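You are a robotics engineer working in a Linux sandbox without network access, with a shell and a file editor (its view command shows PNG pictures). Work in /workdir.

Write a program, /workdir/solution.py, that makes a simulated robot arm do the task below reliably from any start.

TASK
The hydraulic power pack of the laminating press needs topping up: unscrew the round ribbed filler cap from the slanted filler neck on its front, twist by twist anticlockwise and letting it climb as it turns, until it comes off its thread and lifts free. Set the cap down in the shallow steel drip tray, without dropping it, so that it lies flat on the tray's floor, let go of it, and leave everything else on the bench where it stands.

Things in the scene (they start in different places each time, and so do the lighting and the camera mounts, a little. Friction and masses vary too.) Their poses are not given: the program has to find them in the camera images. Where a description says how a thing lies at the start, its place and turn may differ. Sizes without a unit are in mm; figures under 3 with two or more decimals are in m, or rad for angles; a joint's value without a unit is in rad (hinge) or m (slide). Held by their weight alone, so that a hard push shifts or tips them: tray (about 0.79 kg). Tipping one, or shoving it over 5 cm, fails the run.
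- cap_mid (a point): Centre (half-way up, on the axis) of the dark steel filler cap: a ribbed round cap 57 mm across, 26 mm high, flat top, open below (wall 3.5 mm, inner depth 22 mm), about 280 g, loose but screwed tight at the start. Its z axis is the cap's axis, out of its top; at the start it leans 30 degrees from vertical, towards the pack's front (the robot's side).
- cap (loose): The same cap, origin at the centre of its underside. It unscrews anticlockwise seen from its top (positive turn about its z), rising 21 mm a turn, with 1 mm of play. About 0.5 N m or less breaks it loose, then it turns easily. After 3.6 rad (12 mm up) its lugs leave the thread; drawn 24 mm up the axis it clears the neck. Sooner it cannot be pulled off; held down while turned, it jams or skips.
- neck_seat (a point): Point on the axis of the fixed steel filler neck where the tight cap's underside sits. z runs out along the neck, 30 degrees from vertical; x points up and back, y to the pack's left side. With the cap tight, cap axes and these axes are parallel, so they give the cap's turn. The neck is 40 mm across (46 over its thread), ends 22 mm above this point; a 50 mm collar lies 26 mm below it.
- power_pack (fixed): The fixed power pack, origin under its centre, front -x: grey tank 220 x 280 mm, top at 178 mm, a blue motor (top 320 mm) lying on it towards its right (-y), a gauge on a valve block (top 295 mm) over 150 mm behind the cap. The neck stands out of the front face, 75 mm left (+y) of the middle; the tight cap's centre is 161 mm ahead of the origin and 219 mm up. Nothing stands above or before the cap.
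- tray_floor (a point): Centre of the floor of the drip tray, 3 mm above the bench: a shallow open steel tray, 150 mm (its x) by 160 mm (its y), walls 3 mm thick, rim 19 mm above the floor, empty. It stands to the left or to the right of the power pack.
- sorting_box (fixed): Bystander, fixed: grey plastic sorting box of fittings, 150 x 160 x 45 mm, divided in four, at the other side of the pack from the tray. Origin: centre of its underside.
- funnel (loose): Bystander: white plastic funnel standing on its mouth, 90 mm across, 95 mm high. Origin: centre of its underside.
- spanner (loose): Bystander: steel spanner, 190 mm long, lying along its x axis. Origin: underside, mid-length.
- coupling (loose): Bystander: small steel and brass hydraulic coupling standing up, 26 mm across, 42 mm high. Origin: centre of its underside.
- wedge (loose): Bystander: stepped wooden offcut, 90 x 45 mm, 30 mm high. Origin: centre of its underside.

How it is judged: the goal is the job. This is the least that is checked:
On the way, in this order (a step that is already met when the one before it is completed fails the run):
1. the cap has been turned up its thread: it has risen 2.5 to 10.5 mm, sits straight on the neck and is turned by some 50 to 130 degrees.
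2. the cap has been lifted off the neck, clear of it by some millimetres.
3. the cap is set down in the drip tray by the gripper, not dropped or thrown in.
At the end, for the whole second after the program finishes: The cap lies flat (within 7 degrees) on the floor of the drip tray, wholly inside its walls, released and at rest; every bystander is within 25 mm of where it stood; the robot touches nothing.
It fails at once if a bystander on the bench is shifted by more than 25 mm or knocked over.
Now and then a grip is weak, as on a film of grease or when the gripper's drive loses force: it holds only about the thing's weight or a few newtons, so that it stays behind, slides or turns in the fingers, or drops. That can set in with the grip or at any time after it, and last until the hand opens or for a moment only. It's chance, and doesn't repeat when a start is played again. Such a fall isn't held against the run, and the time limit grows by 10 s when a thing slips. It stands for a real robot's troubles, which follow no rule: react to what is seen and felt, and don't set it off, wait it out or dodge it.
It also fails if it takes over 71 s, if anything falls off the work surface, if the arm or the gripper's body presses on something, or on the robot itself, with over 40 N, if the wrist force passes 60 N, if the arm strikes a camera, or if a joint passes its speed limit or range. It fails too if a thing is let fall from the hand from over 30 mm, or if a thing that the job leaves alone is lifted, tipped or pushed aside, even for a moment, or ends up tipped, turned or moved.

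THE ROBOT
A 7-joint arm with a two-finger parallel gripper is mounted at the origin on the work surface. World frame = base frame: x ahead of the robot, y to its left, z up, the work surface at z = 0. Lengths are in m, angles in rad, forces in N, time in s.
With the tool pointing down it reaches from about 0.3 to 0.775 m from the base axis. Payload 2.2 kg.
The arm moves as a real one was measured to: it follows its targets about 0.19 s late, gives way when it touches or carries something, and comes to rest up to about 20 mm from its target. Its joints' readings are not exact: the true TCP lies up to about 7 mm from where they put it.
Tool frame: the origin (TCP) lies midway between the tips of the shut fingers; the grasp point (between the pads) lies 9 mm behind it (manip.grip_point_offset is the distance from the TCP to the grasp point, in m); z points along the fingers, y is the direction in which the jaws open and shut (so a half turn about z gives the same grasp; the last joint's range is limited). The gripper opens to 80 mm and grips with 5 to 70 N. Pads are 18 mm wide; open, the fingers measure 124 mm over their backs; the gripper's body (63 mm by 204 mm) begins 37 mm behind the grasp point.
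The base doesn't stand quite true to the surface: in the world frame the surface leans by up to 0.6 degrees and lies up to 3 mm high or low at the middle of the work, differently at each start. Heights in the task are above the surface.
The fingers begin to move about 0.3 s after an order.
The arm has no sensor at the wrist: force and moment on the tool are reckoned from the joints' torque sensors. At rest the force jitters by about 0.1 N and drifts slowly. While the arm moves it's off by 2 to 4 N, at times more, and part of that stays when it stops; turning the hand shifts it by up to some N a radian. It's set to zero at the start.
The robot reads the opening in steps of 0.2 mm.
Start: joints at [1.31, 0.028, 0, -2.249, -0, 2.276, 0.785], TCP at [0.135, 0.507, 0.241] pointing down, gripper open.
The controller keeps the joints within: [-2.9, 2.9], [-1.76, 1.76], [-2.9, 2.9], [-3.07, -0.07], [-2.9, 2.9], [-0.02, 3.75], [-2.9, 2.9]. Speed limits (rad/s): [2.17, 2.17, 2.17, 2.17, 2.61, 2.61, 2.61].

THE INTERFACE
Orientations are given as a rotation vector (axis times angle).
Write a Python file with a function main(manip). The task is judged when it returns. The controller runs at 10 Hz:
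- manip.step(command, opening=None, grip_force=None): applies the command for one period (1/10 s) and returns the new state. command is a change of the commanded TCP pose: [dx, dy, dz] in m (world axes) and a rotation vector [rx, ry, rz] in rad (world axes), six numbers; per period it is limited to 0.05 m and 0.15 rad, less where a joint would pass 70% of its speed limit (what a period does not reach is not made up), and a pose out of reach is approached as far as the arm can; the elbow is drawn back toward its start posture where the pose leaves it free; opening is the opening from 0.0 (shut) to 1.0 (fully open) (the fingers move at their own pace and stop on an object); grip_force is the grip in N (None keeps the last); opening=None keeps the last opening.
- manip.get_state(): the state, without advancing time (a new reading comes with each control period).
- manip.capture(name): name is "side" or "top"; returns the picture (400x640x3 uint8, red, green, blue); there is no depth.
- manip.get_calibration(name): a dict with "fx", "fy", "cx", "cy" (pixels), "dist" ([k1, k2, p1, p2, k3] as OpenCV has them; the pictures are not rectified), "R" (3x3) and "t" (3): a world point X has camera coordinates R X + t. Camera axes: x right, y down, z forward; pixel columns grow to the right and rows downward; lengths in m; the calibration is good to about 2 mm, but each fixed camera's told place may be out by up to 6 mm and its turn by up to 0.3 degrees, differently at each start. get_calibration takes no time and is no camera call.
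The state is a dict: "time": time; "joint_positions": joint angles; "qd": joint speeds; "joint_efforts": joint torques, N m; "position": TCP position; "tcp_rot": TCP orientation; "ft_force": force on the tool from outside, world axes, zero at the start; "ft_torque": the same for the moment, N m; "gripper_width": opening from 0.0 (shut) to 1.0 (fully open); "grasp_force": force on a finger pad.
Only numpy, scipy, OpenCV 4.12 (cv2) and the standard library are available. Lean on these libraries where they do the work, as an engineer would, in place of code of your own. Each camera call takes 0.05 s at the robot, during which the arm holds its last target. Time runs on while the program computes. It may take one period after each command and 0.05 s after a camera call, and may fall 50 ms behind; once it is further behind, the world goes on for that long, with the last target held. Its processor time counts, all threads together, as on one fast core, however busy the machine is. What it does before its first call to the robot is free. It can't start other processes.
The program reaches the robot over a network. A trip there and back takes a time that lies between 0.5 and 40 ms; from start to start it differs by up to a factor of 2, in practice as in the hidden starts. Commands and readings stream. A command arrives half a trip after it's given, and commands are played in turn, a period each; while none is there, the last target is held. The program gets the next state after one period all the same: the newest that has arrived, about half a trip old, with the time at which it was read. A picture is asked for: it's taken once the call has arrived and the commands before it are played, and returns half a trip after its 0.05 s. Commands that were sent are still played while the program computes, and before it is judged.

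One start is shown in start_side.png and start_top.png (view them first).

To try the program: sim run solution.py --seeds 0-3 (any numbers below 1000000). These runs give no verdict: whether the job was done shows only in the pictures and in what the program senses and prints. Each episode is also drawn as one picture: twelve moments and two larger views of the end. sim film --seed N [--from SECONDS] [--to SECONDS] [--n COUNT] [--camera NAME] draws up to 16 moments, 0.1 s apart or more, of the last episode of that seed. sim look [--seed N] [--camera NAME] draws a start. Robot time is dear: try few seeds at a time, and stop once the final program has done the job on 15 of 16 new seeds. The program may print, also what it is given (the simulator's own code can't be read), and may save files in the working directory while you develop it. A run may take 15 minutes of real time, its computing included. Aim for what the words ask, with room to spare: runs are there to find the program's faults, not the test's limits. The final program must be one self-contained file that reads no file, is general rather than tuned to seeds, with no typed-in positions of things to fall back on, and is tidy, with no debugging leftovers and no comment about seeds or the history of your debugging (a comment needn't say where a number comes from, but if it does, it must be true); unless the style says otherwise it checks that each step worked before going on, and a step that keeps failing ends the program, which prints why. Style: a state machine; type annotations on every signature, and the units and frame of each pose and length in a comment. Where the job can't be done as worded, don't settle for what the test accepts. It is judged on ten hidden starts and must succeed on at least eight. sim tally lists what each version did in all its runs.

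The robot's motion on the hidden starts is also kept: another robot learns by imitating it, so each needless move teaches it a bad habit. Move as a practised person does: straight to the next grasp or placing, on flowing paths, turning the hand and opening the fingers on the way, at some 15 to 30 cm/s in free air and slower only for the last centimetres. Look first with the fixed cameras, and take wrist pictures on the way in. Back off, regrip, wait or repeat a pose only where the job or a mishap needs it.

View /workdir/start_side.png

View /workdir/start_top.png

```bash
cd /workdir; ls -la; sim --help; sim run --help; sim look --help; sim film --help; nproc; python3 -V
```

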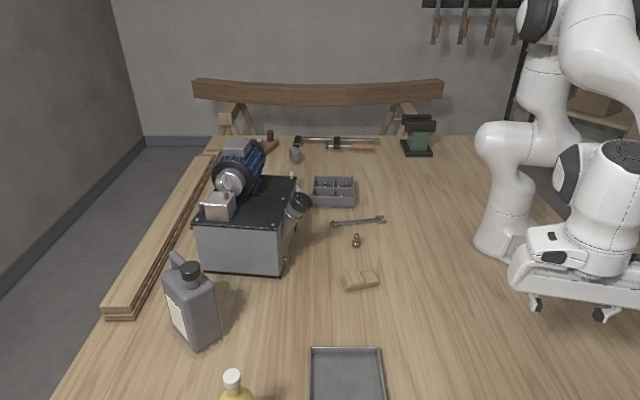

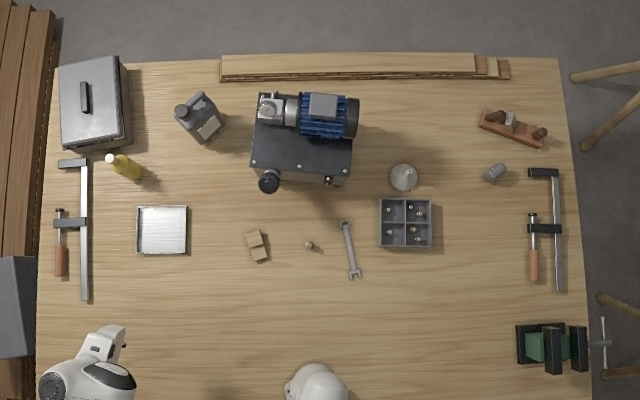

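```text
total 652
drwxr-xr-x  3 agent agent   4096 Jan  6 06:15 .
drwxr-xr-x 23 root  root    4096 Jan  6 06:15 ..
drwxr-xr-x  2 agent agent   4096 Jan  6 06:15 pics
-rw-r--r--  1 agent agent 325122 Jan  1  1970 start_side.png
-rw-r--r--  1 agent agent 325552 Jan  1  1970 start_top.png
usage: sim [-h] {run,look,film,tally} ...

positional arguments:
  {run,look,film,tally}

options:
  -h, --help            show this help message and exit
usage: sim run [-h] [--seeds SEEDS] [--film] program

positional arguments:
  program

options:
  -h, --help     show this help message and exit
  --seeds SEEDS
  --film
usage: sim look [-h] [--seed SEED] [--camera CAMERA]

options:
  -h, --help       show this help message and exit
  --seed SEED
  --camera CAMERA
usage: sim film [-h] [--seed SEED] [--from START] [--to STOP] [--n N]
                [--camera CAMERA]

options:
  -h, --help       show this help message and exit
  --seed SEED
  --from START
  --to STOP
  --n N
  --camera CAMERA
4
Python 3.13.15
```

```bash
cd /workdir; mkdir -p data; cat > probe.py <<'E'
import numpy as np, cv2, pickle, time, os
def main(manip):
    d={}
    for n in ("side","top"):
        d[n]=manip.capture(n); d[n+"_cal"]=manip.get_calibration(n)
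    d["state"]=manip.get_state()
    k=len(os.listdir("data"))
    print(k,d["side_cal"],d["top_cal"],d["state"],manip.grip_point_offset,[a for a in dir(manip) if a[0]!='_'])
    pickle.dump(d,open(f"data/s{int(abs(d['top_cal']['t'][0])*1e6)}.pkl","wb"))
E
sim run probe.py --seeds 0-1; ls data pics; sim look --seed 2; sim tally
```

```text
seed 0: ran (1.43 s)
  peaks (forces smoothed over 0.04 s; joint_speed as a share of its limit): {'wrist_N': 0.05, 'joint_speed': 0.0}
  printed:
    1 {'fx': 398.6012837412357, 'fy': 398.6012837412357, 'cx': 322.3352398713493, 'cy': 198.01479459952506, 'dist': array([0.02586409, 0.        , 0.        , 0.        , 0.        ]), 'R': array([[-0.99981659, -0.00666818,  0.01795341],
           [-0.01881816,  0.51625177, -0.8562301 ],
           [-0.00355898, -0.85641091, -0.51628256]]), 't': array([0.54654342, 0.14618489, 1.2032634 ])} {'fx': 416.57659817944796, 'fy': 416.57659817944796, 'cx': 315.99100433288714, 'cy': 200.99757304663552, 'dist': array([-0.10476471,  0.        ,  0.        ,  0.        ,  0.        ]), 'R': array([[-0.00730652, -0.99996604, -0.00381305],
           [-0.98573813,  0.00784357, -0.16810361],
           [ 0.1681278 ,  0.00253042, -0.98576196]]), 't': array([-0.0193159 ,  0.56480339,  1.21100633])} {'time': 0.125, 'joint_positions': array([ 1.30990235e+00,  3.32183980e-02,  1.01379421e-04, -2.24805168e+00,
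           -7.96543905e-06,  2.27626912e+00,  7.85400960e-01]), 'qd': array([ 0.00270023, -0.00128237, -0.00283541,  0.0024681 , -0.00185174,
           -0.00195776, -0.00092491]), 'joint_efforts': array([-3.60497302e-02, -3.01332421e+01, -1.60786058e-02,  2.12548952e+01,
            4.77668834e-01,  2.41038640e+00, -2.70752188e-03]), 'position': array([0.13530562, 0.50700642, 0.23854559]), 'tcp_rot': array([ 2.48900634,  1.91187552, -0.00622114]), 'ft_force': array([ 0.08944047, -0.07855092,  0.05829391]), 'ft_torque': array([-0.00775236, -0.00582177,  0.01049576]), 'grasp_force': 0.0, 'gripper_width': 1.0002857142857142} 0.0088 ['Unreachable', 'capture', 'get_calibration', 'get_state', 'grip_point_offset', 'step']
seed 1: ran (1.44 s)
  peaks (forces smoothed over 0.04 s; joint_speed as a share of its limit): {'wrist_N': 0.03, 'joint_speed': 0.0}
  printed:
    0 {'fx': 398.6012837412357, 'fy': 398.6012837412357, 'cx': 322.3352398713493, 'cy': 198.01479459952506, 'dist': array([0.02586409, 0.        , 0.        , 0.        , 0.        ]), 'R': array([[-0.99975185,  0.01957144, -0.01063932],
           [ 0.01924026,  0.51793229, -0.85520521],
           [-0.01122715, -0.8551977 , -0.51818033]]), 't': array([0.54769266, 0.11762709, 1.22676538])} {'fx': 416.57659817944796, 'fy': 416.57659817944796, 'cx': 315.99100433288714, 'cy': 200.99757304663552, 'dist': array([-0.10476471,  0.        ,  0.        ,  0.        ,  0.        ]), 'R': array([[-1.99118076e-02, -9.99795141e-01, -3.63250033e-03],
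           [-9.85510956e-01,  2.02391634e-02, -1.68399915e-01],
           [ 1.68438935e-01,  2.26722174e-04, -9.85712064e-01]]), 't': array([0.00329922, 0.56162606, 1.23158111])} {'time': 0.1333, 'joint_positions': array([ 1.30990179e+00,  3.32356047e-02,  1.00474071e-04, -2.24804654e+00,
           -8.17235802e-06,  2.27626865e+00,  7.85401546e-01]), 'qd': array([ 2.12727518e-03, -7.33923446e-04,  8.77909761e-04, -9.60379031e-05,
           -7.06986815e-04,  5.11286487e-04, -2.86762972e-03]), 'joint_efforts': array([-2.40001813e-01, -2.99496452e+01, -2.21402958e-01,  2.13286074e+01,
            4.76272565e-01,  2.42309129e+00, -1.32805634e-02]), 'position': array([0.13530648, 0.50700657, 0.23853873]), 'tcp_rot': array([ 2.48900197,  1.91186838, -0.00623656]), 'ft_force': array([-0.00225761,  0.0049162 , -0.07136122]), 'ft_torque': array([ 0.00784331, -0.01193701,  0.0071243 ]), 'grasp_force': 0.0, 'gripper_width': 1.0002857142857142} 0.0088 ['Unreachable', 'capture', 'get_calibration', 'get_state', 'grip_point_offset', 'step']
2 run
data:
s19315.pkl
s3299.pkl

pics:
picture: /workdir/pics/look_1.png
version 1, probe.py: 2 runs, on seeds 0-1; peak wrist force 0 N, highest fall 0 mm, largest shift of a thing to be left alone 0 mm
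The program as it stands hasn't run.
```

View /workdir/pics/look_1.png

```bash
cd /workdir; python3 -c "
import pickle,cv2,numpy as np,glob
for f in glob.glob('data/*.pkl'):
    d=pickle.load(open(f,'rb'))
    for n in ('side','top'):
        c=d[n+'_cal'];print(n,-c['R'].T@c['t'])
ims=[pickle.load(open(f,'rb')) for f in glob.glob('data/*.pkl')]
cv2.imwrite('v.png',np.vstack([np.hstack([d['side'],d['top']]) for d in ims])[...,::-1])
print(cv2.imread('pics/look_1.png').shape)
"; ls pics; python3 -c "import matplotlib"
```

View /workdir/v.png

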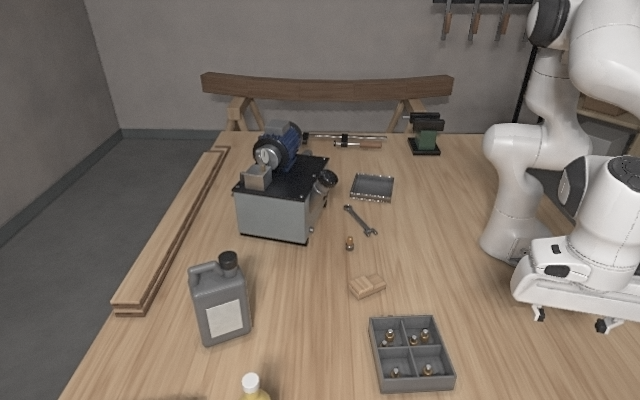

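```text
side [0.5534765  0.95866414 0.7365795 ]
top [ 0.35300327 -0.02680967  1.28863581]
side [0.55906665 0.97748493 0.74210806]
top [ 0.34610812 -0.00834753  1.30857412]
(400, 640, 3)
look_1.png
Traceback (most recent call last):
  File "<string>", line 1, in <module>
    import matplotlib
ModuleNotFoundError: No module named 'matplotlib'
```

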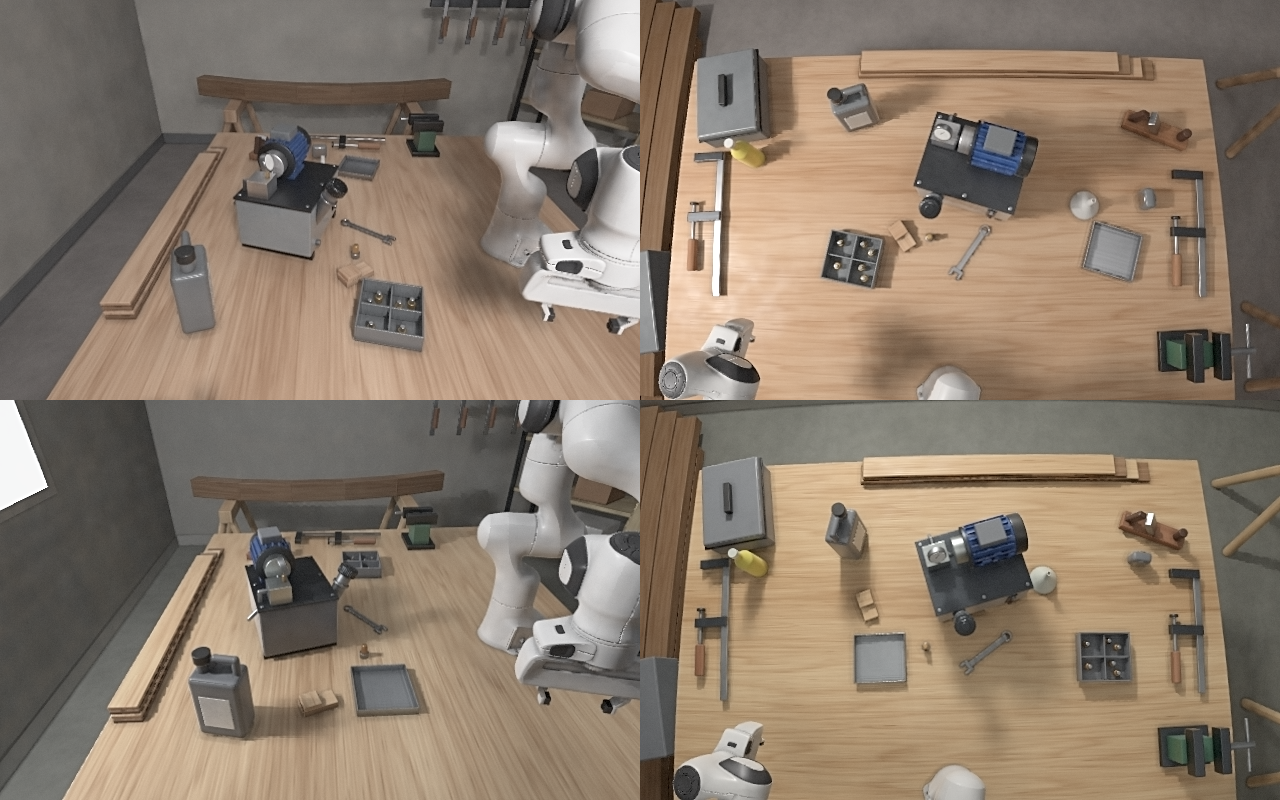

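```bash
cd /workdir; sim run probe.py --seeds 2-15 | grep -c ran; python3 -c "
import pickle,cv2,numpy as np,glob
ims=[pickle.load(open(f,'rb')) for f in sorted(glob.glob('data/*.pkl'))]
print(len(ims))
cv2.imwrite('v.png',np.vstack([np.hstack([d['top'][30:330,80:560] for d in ims[i:i+4]]) for i in range(0,16,4)])[...,::-1])
cv2.imwrite('v2.png',np.vstack([np.hstack([d['side'][100:400,100:500] for d in ims[i:i+4]]) for i in range(0,16,4)])[...,::-1])
d=ims[0]
cv2.imwrite('v3.png',cv2.resize(np.hstack([d['side'][110:290,200:400],d['top'][70:250,220:420]]),None,fx=4,fy=4,interpolation=cv2.INTER_CUBIC)[...,::-1])
"
```

View /workdir/v.png

View /workdir/v2.png

View /workdir/v3.png

```text
14
16
```

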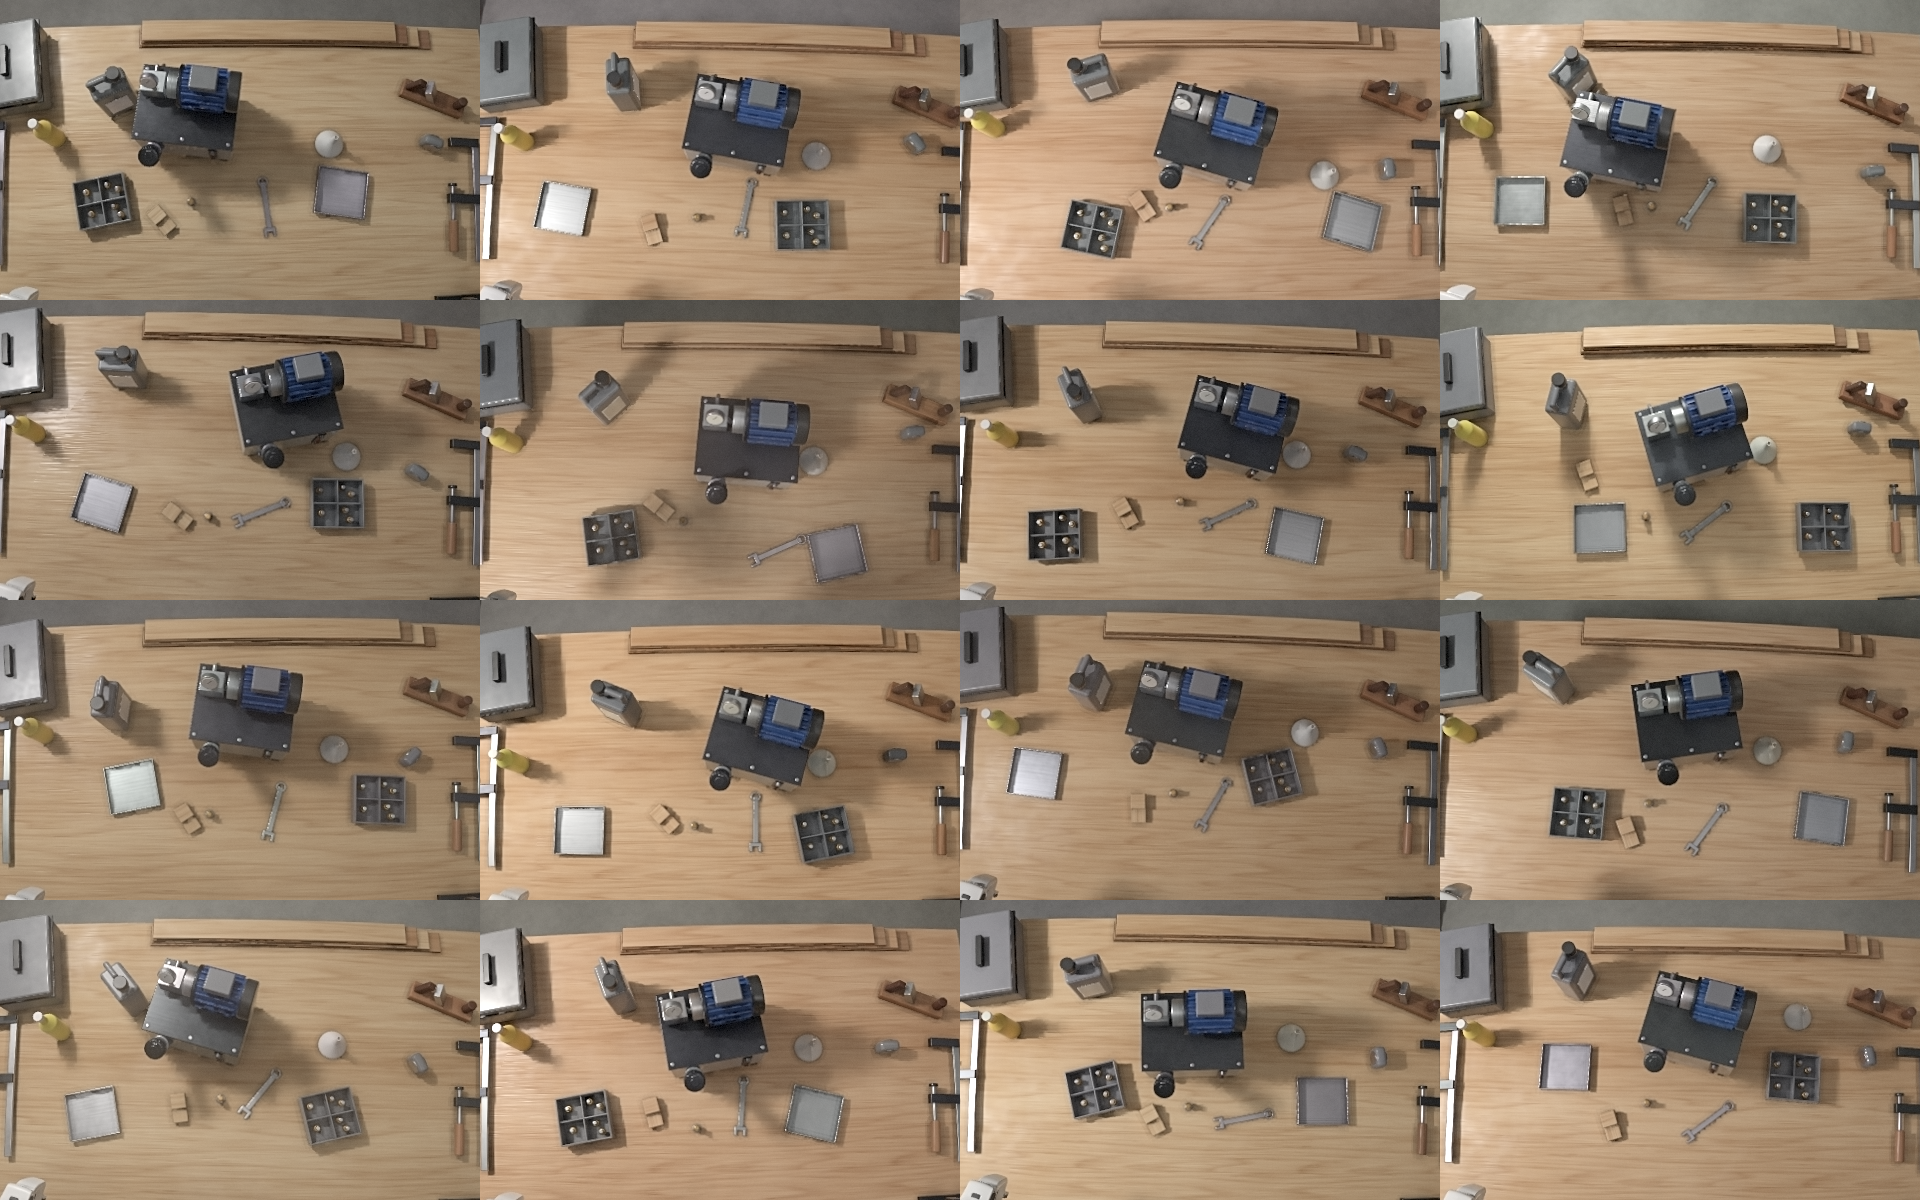

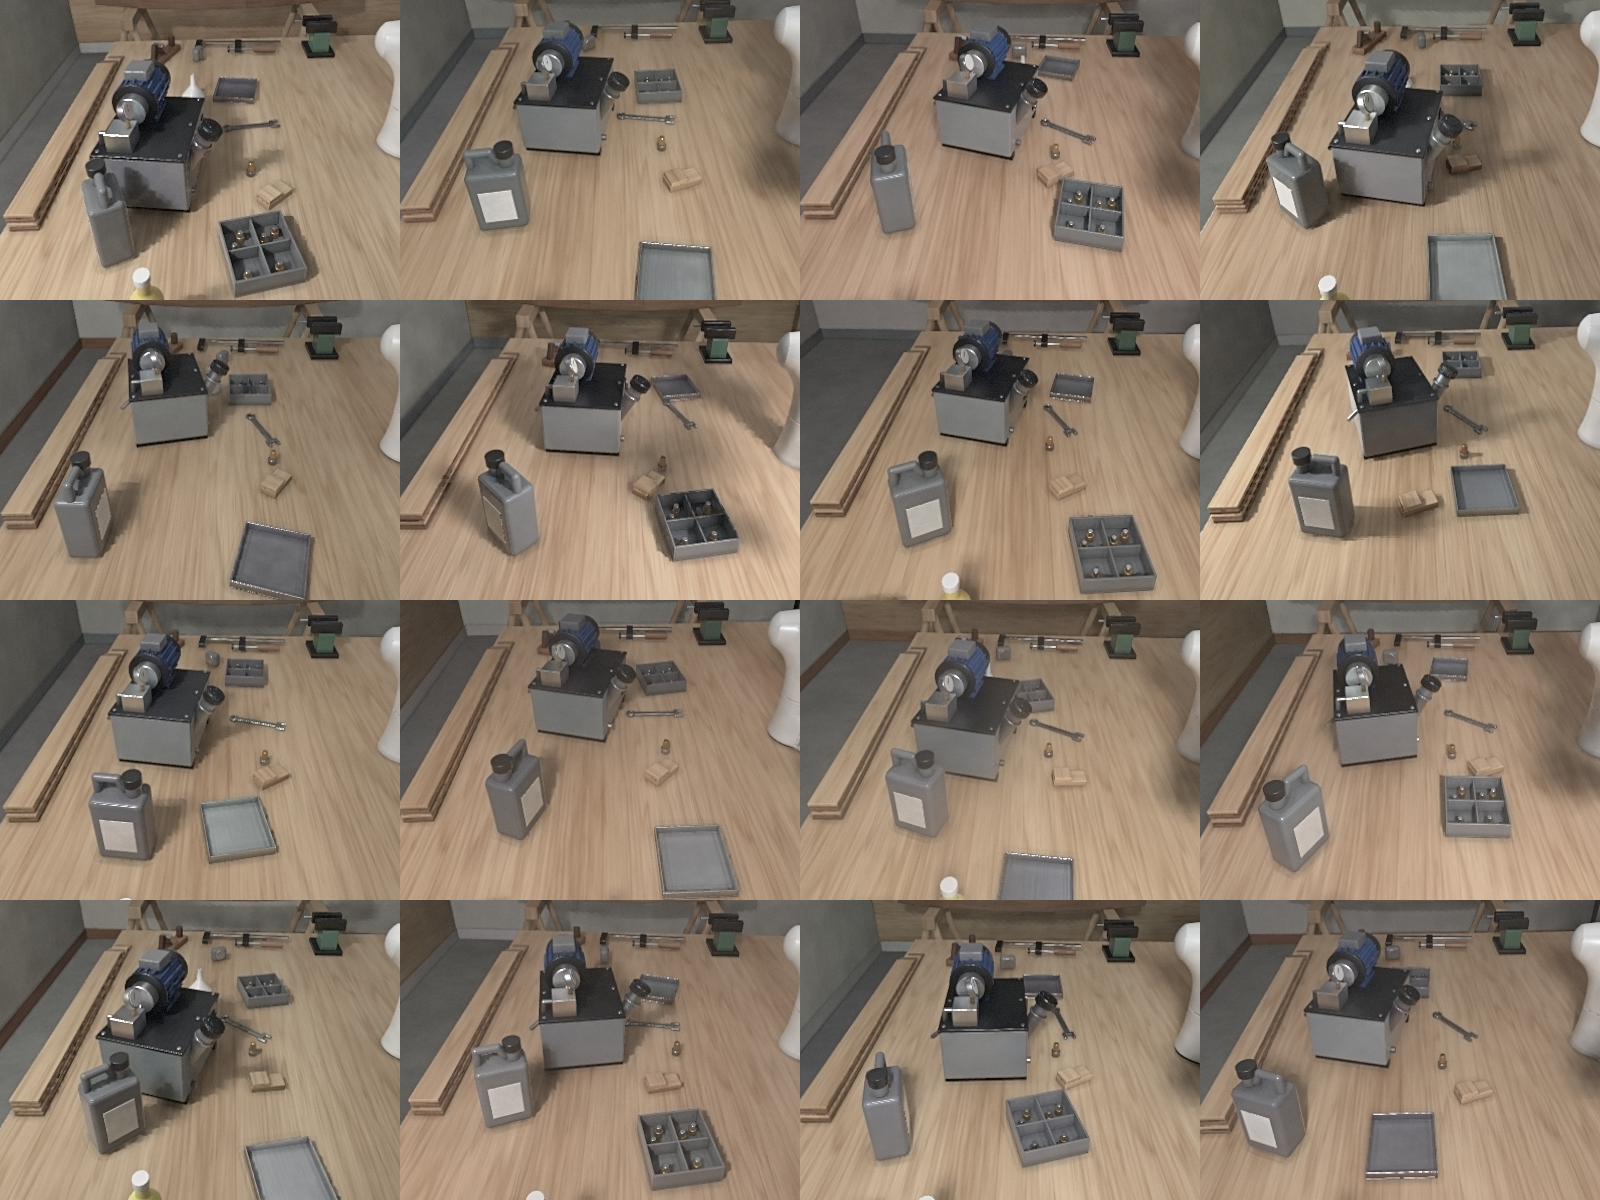

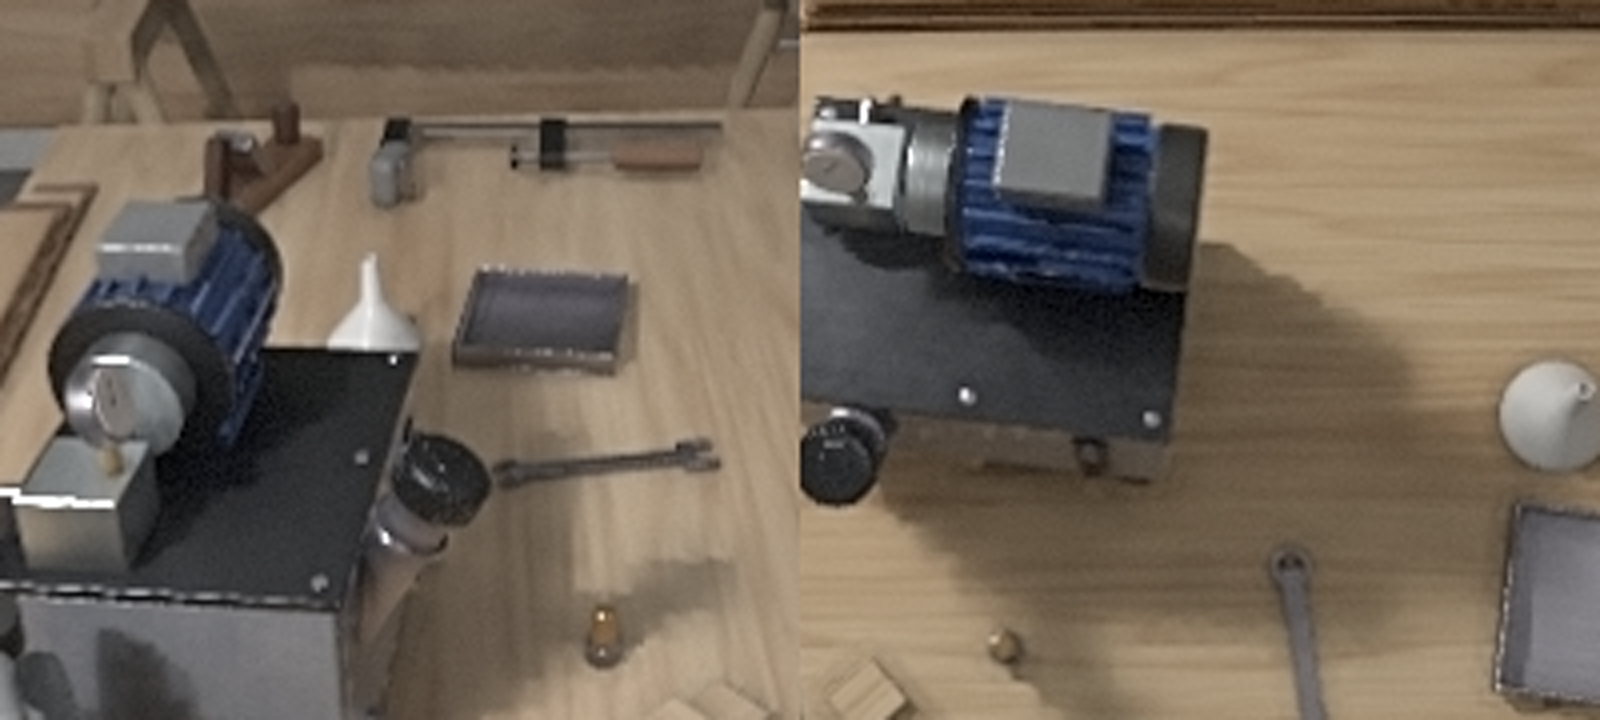

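```bash
cd /workdir; cat > vis.py <<'E'
from __future__ import annotations
from dataclasses import dataclass
from typing import Any, Callable
import cv2, numpy as np
from scipy.ndimage import map_coordinates
from scipy.optimize import minimize, least_squares
from scipy.spatial.transform import Rotation
Array=np.ndarray
UP=np.array([0,0,1.])
CAP_RADIUS,CAP_HEIGHT=0.0285,0.026
CAP_IN_PACK=np.array([-0.161,0.075,0.219])
AXIS_IN_PACK=np.array([-0.5,0,np.sqrt(.75)])
LID_HALF=np.array([0.110,0.140]); LID_Z=0.178
TRAY_HALF=np.array([.075,.080]); TRAY_RIM_Z=0.022
MAP_X,MAP_Y,MAP_CELL=(0.15,0.95),(-0.66,0.66),0.004

def unit(v): return v/np.linalg.norm(v)
def about(axis,a): return Rotation.from_rotvec(axis*a)

class View:
    def __init__(s,image,cal):
        s.image=image; s.cal=cal
        s.centre=-cal['R'].T@cal['t']
        rgb=image.astype(np.float32)+8
        s.light=np.log(rgb.mean(2))
        s.warmth=np.log(rgb[...,0]/rgb[...,2])
    def project(s,p):
        c=s.cal
        q=p@c['R'].T+c['t']; n=q[...,:2]/q[...,2:]
        r2=(n**2).sum(-1,keepdims=True); k1,k2,_,_,k3=c['dist']
        return n*(1+r2*(k1+r2*(k2+r2*k3)))*[c['fx'],c['fy']]+[c['cx'],c['cy']]
    def sample(s,layer,px):
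        return map_coordinates(layer,[px[...,1],px[...,0]],order=1,mode='nearest')
    def plan(s,layer,z):
        x,y=np.meshgrid(np.arange(*MAP_X,MAP_CELL),np.arange(*MAP_Y,MAP_CELL),indexing='ij')
        px=s.project(np.stack([x,y,np.full_like(x,z)],-1)).astype(np.float32)
        return cv2.remap(layer,px,None,cv2.INTER_LINEAR,borderMode=cv2.BORDER_REPLICATE)

def cell_to_xy(r,c): return np.array([MAP_X[0]+r*MAP_CELL,MAP_Y[0]+c*MAP_CELL])
def box_kernels(half,yaw,reach):
    n=int(reach/MAP_CELL); g=np.arange(-n,n+1)*MAP_CELL
    x,y=np.meshgrid(g,g,indexing='ij')
    u=x*np.cos(yaw)+y*np.sin(yaw); v=-x*np.sin(yaw)+y*np.cos(yaw)
    return u,v,np.maximum(abs(u)-half[0],abs(v)-half[1])
def mean_kernel(m): return (m/m.sum()).astype(np.float32)
def greyness(view):
    wood=np.median(view.warmth[100:300,100:540])
    return np.clip((0.7*wood-view.warmth)/(0.3*wood),0,1).astype(np.float32)

def contrast(view,inner,outer):
    d=view.sample(view.light,outer)-view.sample(view.light,inner)
    return np.tanh(d/0.8)

def lid_contrast(view,pose):
    t=np.linspace(-1,1,40)
    front=np.c_[-np.ones(40),t*.97]; 
    h=np.linspace(-.95,-.05,20)
    pts=np.r_[front,np.c_[h,np.ones(20)],np.c_[h,-np.ones(20)]]*(LID_HALF+pose[3])
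    nrm=np.r_[np.tile([-1,0],(40,1)),np.tile([0,1],(20,1)),np.tile([0,-1],(20,1))]
    R=about(UP,pose[2]).as_matrix()[:2,:2]
    f=lambda p:view.project(np.c_[p@R.T+pose[:2],np.full(len(p),LID_Z)])
    return contrast(view,f(pts-0.003*nrm),f(pts+0.003*nrm)).mean()

def cap_outline(view,centre,axis):
    a=unit(np.cross(axis,[0.3,1,0.1])); b=np.cross(axis,a)
    t=np.linspace(0,2*np.pi,72,endpoint=False)[:,None]
    ring=CAP_RADIUS*(np.cos(t)*a+np.sin(t)*b)
    px=view.project(centre+np.r_[ring+axis*CAP_HEIGHT/2,ring-axis*CAP_HEIGHT/2])
    t=np.linspace(0,2*np.pi,48,endpoint=False); n=np.c_[np.cos(t),np.sin(t)]
    return px[np.argmax(n@px.T,1)],n

def cap_pixel(view,centre,axis,reach):
    pts,n=cap_outline(view,centre,axis)
    best=np.zeros(2)
    for step,k in ((1.0,reach),(0.2,5)):
        g=np.arange(-k,k+1)*step
        sh=best+np.stack(np.meshgrid(g,g),-1).reshape(-1,1,2)
        sc=contrast(view,pts-1.2*n+sh,pts+1.2*n+sh).mean(1)
        best=sh[np.argmax(sc),0]
    return view.project(centre)+best,sc.max()

def find_pack(top):
    rgb=top.image.astype(np.float32)
    blue=top.plan(((rgb[...,2]>1.4*rgb[...,0]+8)).astype(np.float32),0.27)
    blue=cv2.blur(blue,(31,31)); r,c=np.unravel_index(np.argmax(blue),blue.shape)
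    grey=top.plan(greyness(top),LID_Z); light=top.plan(top.light,LID_Z)
    k=45; r0,c0=max(r-k-20,0),max(c-k-20,0)
    win=(slice(r0,r+k+20),slice(c0,c+k+40))
    feat=(0.5*grey-light)[win]
    best=(-9,)
    for yaw in np.radians(np.arange(-45,46,3)):
        u,v,d=box_kernels(LID_HALF,yaw,0.2)
        K=mean_kernel((d<0)&(d>-0.012)&(u<0))-mean_kernel((d>0)&(d<0.012)&(u<0))
        _,s,_,(cc,rr)=cv2.minMaxLoc(cv2.filter2D(feat,-1,K))
        if s>best[0]: best=(s,*cell_to_xy(rr+r0,cc+c0),yaw)
    p0=np.array([*best[1:],0])
    sc=np.array([.004,.004,.03,.002])
    res=minimize(lambda z:-lid_contrast(top,p0+z*sc),np.zeros(4),method='Nelder-Mead',options=dict(initial_simplex=np.r_[np.zeros((1,4)),np.eye(4)],xatol=.03,fatol=1e-3))
    return p0+res.x*sc,best[0],-res.fun,cell_to_xy(r,c)

def find_tray(top):
    grey=top.plan(greyness(top),TRAY_RIM_Z); light=top.plan(top.light,TRAY_RIM_Z)
    rough=np.minimum(np.hypot(cv2.Sobel(light,-1,1,0),cv2.Sobel(light,-1,0,1)),1.0)
    n=25
    best=(-9,); allm=None
    smooth=cv2.blur(rough,(n,n))
    for yaw in np.radians(np.arange(-45,45,7.5)):
        u,v,d=box_kernels(TRAY_HALF,yaw,0.14)
        m=cv2.filter2D(grey,-1,mean_kernel(d<0)-mean_kernel((d>0.004)&(d<0.02)))-smooth
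        allm=m if allm is None else np.maximum(allm,m)
        _,s,_,(c,r)=cv2.minMaxLoc(m)
        if s>best[0]: best=(s,*cell_to_xy(r,c),yaw,r,c)
    r,c=best[4:]; allm[max(r-30,0):r+30,max(c-30,0):c+30]=-9
    return np.array(best[1:4]),best[0],allm.max()
E
cat > tv.py <<'E'
from vis import *
import pickle,glob,time
cv2.setNumThreads(1)
np.set_printoptions(precision=4,suppress=True,linewidth=200)
T=[]
for f in sorted(glob.glob('data/*.pkl')):
    d=pickle.load(open(f,'rb')); t0=time.time()
    top,side=View(d['top'],d['top_cal']),View(d['side'],d['side_cal'])
    p,s,s2,m=find_pack(top); t1=time.time()
    R=about(UP,p[2]); c=R.apply(CAP_IN_PACK)+[*p[:2],0]; ax=R.apply(AXIS_IN_PACK)
    pt,st=cap_pixel(top,c,ax,6); ps,ss=cap_pixel(side,c,ax,8)
    ct=least_squares(lambda q:top.project(np.r_[q,.219])-pt,c[:2]).x
    cs=least_squares(lambda q:side.project(np.r_[q,.219])-ps,c[:2]).x
    tr,a,b=find_tray(top)
    sc=np.array([.004,.004,.03]);p0=p[:3]
    res=minimize(lambda z:-lid_contrast(side,np.r_[p0+z*sc,p[3]]),np.zeros(3),method='Nelder-Mead',options=dict(initial_simplex=np.r_[np.zeros((1,3)),np.eye(3)],xatol=.03,fatol=1e-3))
    print(p,np.array([s,s2,st,ss]).round(2),(ct-c[:2])*1e3//.1/10,(cs-ct)*1e3//.1/10,c,tr,round(a,2),round(b,2),'dyaw',np.degrees(res.x[2]*.03).round(1),round(t1-t0,2),round(time.time()-t1,2))
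    ims=[]
    for v,pp in((top,pt),(side,ps)):
        im=cv2.resize(v.image,None,fx=4,fy=4,interpolation=cv2.INTER_CUBIC)
        o,_=cap_outline(v,c,ax); o=o-v.project(c)+pp
        for q in o: cv2.circle(im,tuple(((q+.5)*4).astype(int)),1,(0,255,0),-1)
        L=np.array([[-1,-1],[-1,1],[1,1],[1,-1]])*(LID_HALF+p[3])
        cv2.polylines(im,[((v.project(R.apply(np.c_[L,[LID_Z]*4])+[*p[:2],0])+.5)*4).astype(np.int32)],True,(255,0,0))
        u,w=(pp*4).astype(int); ims.append(im[w-140:w+100,u-120:u+120])
    T.append(np.hstack(ims))
cv2.imwrite('v.png',np.vstack([np.hstack(T[i:i+4]) for i in range(0,16,4)])[...,::-1])
E
python3 tv.py
```

View /workdir/v.png

```text
[ 0.5342  0.4012  0.0262 -0.0024] [0.78 0.14 0.02 0.03] [ 8.8 15.7] [ -3.4 -30.8] [0.3713 0.472  0.219 ] [ 0.486  -0.348  -0.1309] 0.87 0.18 dyaw -1.7 0.7 0.37
[ 0.6849 -0.0611 -0.1592  0.0017] [0.82 0.64 0.73 0.5 ] [1. 0.] [3.1 0.7] [0.5378 0.0385 0.219 ] [ 0.438   0.484  -0.1309] 0.89 0.33 dyaw -0.6 0.45 0.27
[ 0.6522 -0.0747 -0.2914  0.0021] [0.8  0.6  0.7  0.49] [0.5 0. ] [-2.2 -1.2] [0.5195 0.0434 0.219 ] [ 0.41   -0.504  -0.2618] 0.86 0.3 dyaw -0.1 0.43 0.24
[ 0.6314  0.1439 -0.1944  0.0014] [0.61 0.45 0.7  0.36] [ 2.1 -2.1] [-0.5 -0.4] [0.4879 0.2486 0.219 ] [0.47  0.464 0.   ] 0.83 0.26 dyaw 1.3 0.49 0.26
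[ 0.7261 -0.1531  0.2201  0.0016] [0.69 0.55 0.63 0.65] [1.  1.6] [ 5.5 -4.5] [ 0.5526 -0.1151  0.219 ] [ 0.438   0.396  -0.2618] 0.89 0.2 dyaw 0.0 0.44 0.25
[ 0.6396 -0.1137 -0.068   0.0025] [0.64 0.57 0.57 0.73] [1. 1.] [-1.1 -1.1] [ 0.4841 -0.028   0.219 ] [ 0.322  -0.4     0.2618] 0.87 0.31 dyaw -0.4 0.45 0.25
[ 0.6848 -0.1321 -0.243   0.0019] [0.91 0.71 0.74 0.4 ] [0.5 0.5] [6.2 4.2] [ 0.5465 -0.0206  0.219 ] [ 0.374  -0.336  -0.2618] 0.86 0.24 dyaw -0.6 0.46 0.27
[ 0.6418 -0.0577  0.2754  0.0009] [0.76 0.54 0.46 0.53] [ 3.6 -0.1] [ 2.7 -5.2] [ 0.4664 -0.0293  0.219 ] [0.394 0.232 0.   ] 0.9 0.17 dyaw 0.0 0.5 0.3
[ 0.7218 -0.0339 -0.1361  0.0015] [0.6  0.39 0.59 0.45] [3.2 1. ] [-7.  -3.3] [0.5725 0.0622 0.219 ] [0.518  0.32   0.1309] 0.88 0.32 dyaw -0.5 0.5 0.25
[ 0.6379 -0.1285 -0.2778  0.0014] [0.74 0.57 0.71 0.33] [2.1 0.5] [16.7 -3.7] [ 0.5037 -0.0123  0.219 ] [0.382 0.432 0.   ] 0.91 0.31 dyaw 3.3 0.44 0.25
[ 0.7027  0.0144 -0.2108  0.0019] [0.7  0.49 0.63 0.29] [1.6 0. ] [-1.2  6.5] [0.561  0.1214 0.219 ] [ 0.522   0.492  -0.1309] 0.84 0.31 dyaw -0.3 0.44 0.28
[ 0.6973 -0.0533  0.1717  0.0013] [0.89 0.69 0.8  0.62] [1. 1.] [-4.1 -5.7] [ 0.5258 -0.0069  0.219 ] [ 0.43   -0.496  -0.1309] 0.9 0.25 dyaw 0.1 0.5 0.29
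[ 0.8271  0.0811 -0.2587  0.0049] [0.3  0.27 0.05 0.34] [ 20.2 -18.5] [-8.  15.5] [0.6906 0.1948 0.219 ] [0.41   0.456  0.2618] 0.87 0.26 dyaw -1.2 0.48 0.29
[ 0.6881 -0.0046  0.1664  0.0005] [0.8  0.57 0.68 0.52] [2.7 1.5] [-2.7 21.1] [0.5169 0.0427 0.219 ] [ 0.438  -0.32   -0.2618] 0.92 0.23 dyaw 0.7 0.49 0.27
[0.6348 0.0175 0.0463 0.0013] [0.87 0.63 0.78 0.58] [1.5 0. ] [-2.4  6.2] [0.4705 0.085  0.219 ] [ 0.462 -0.392  0.   ] 0.9 0.28 dyaw 0.1 0.45 0.26
[ 0.6971 -0.0593 -0.2511  0.0014] [0.75 0.56 0.63 0.34] [2.1 0. ] [4.7 7.9] [0.5597 0.0534 0.219 ] [0.582 0.352 0.   ] 0.88 0.32 dyaw 0.1 0.49 0.27
```

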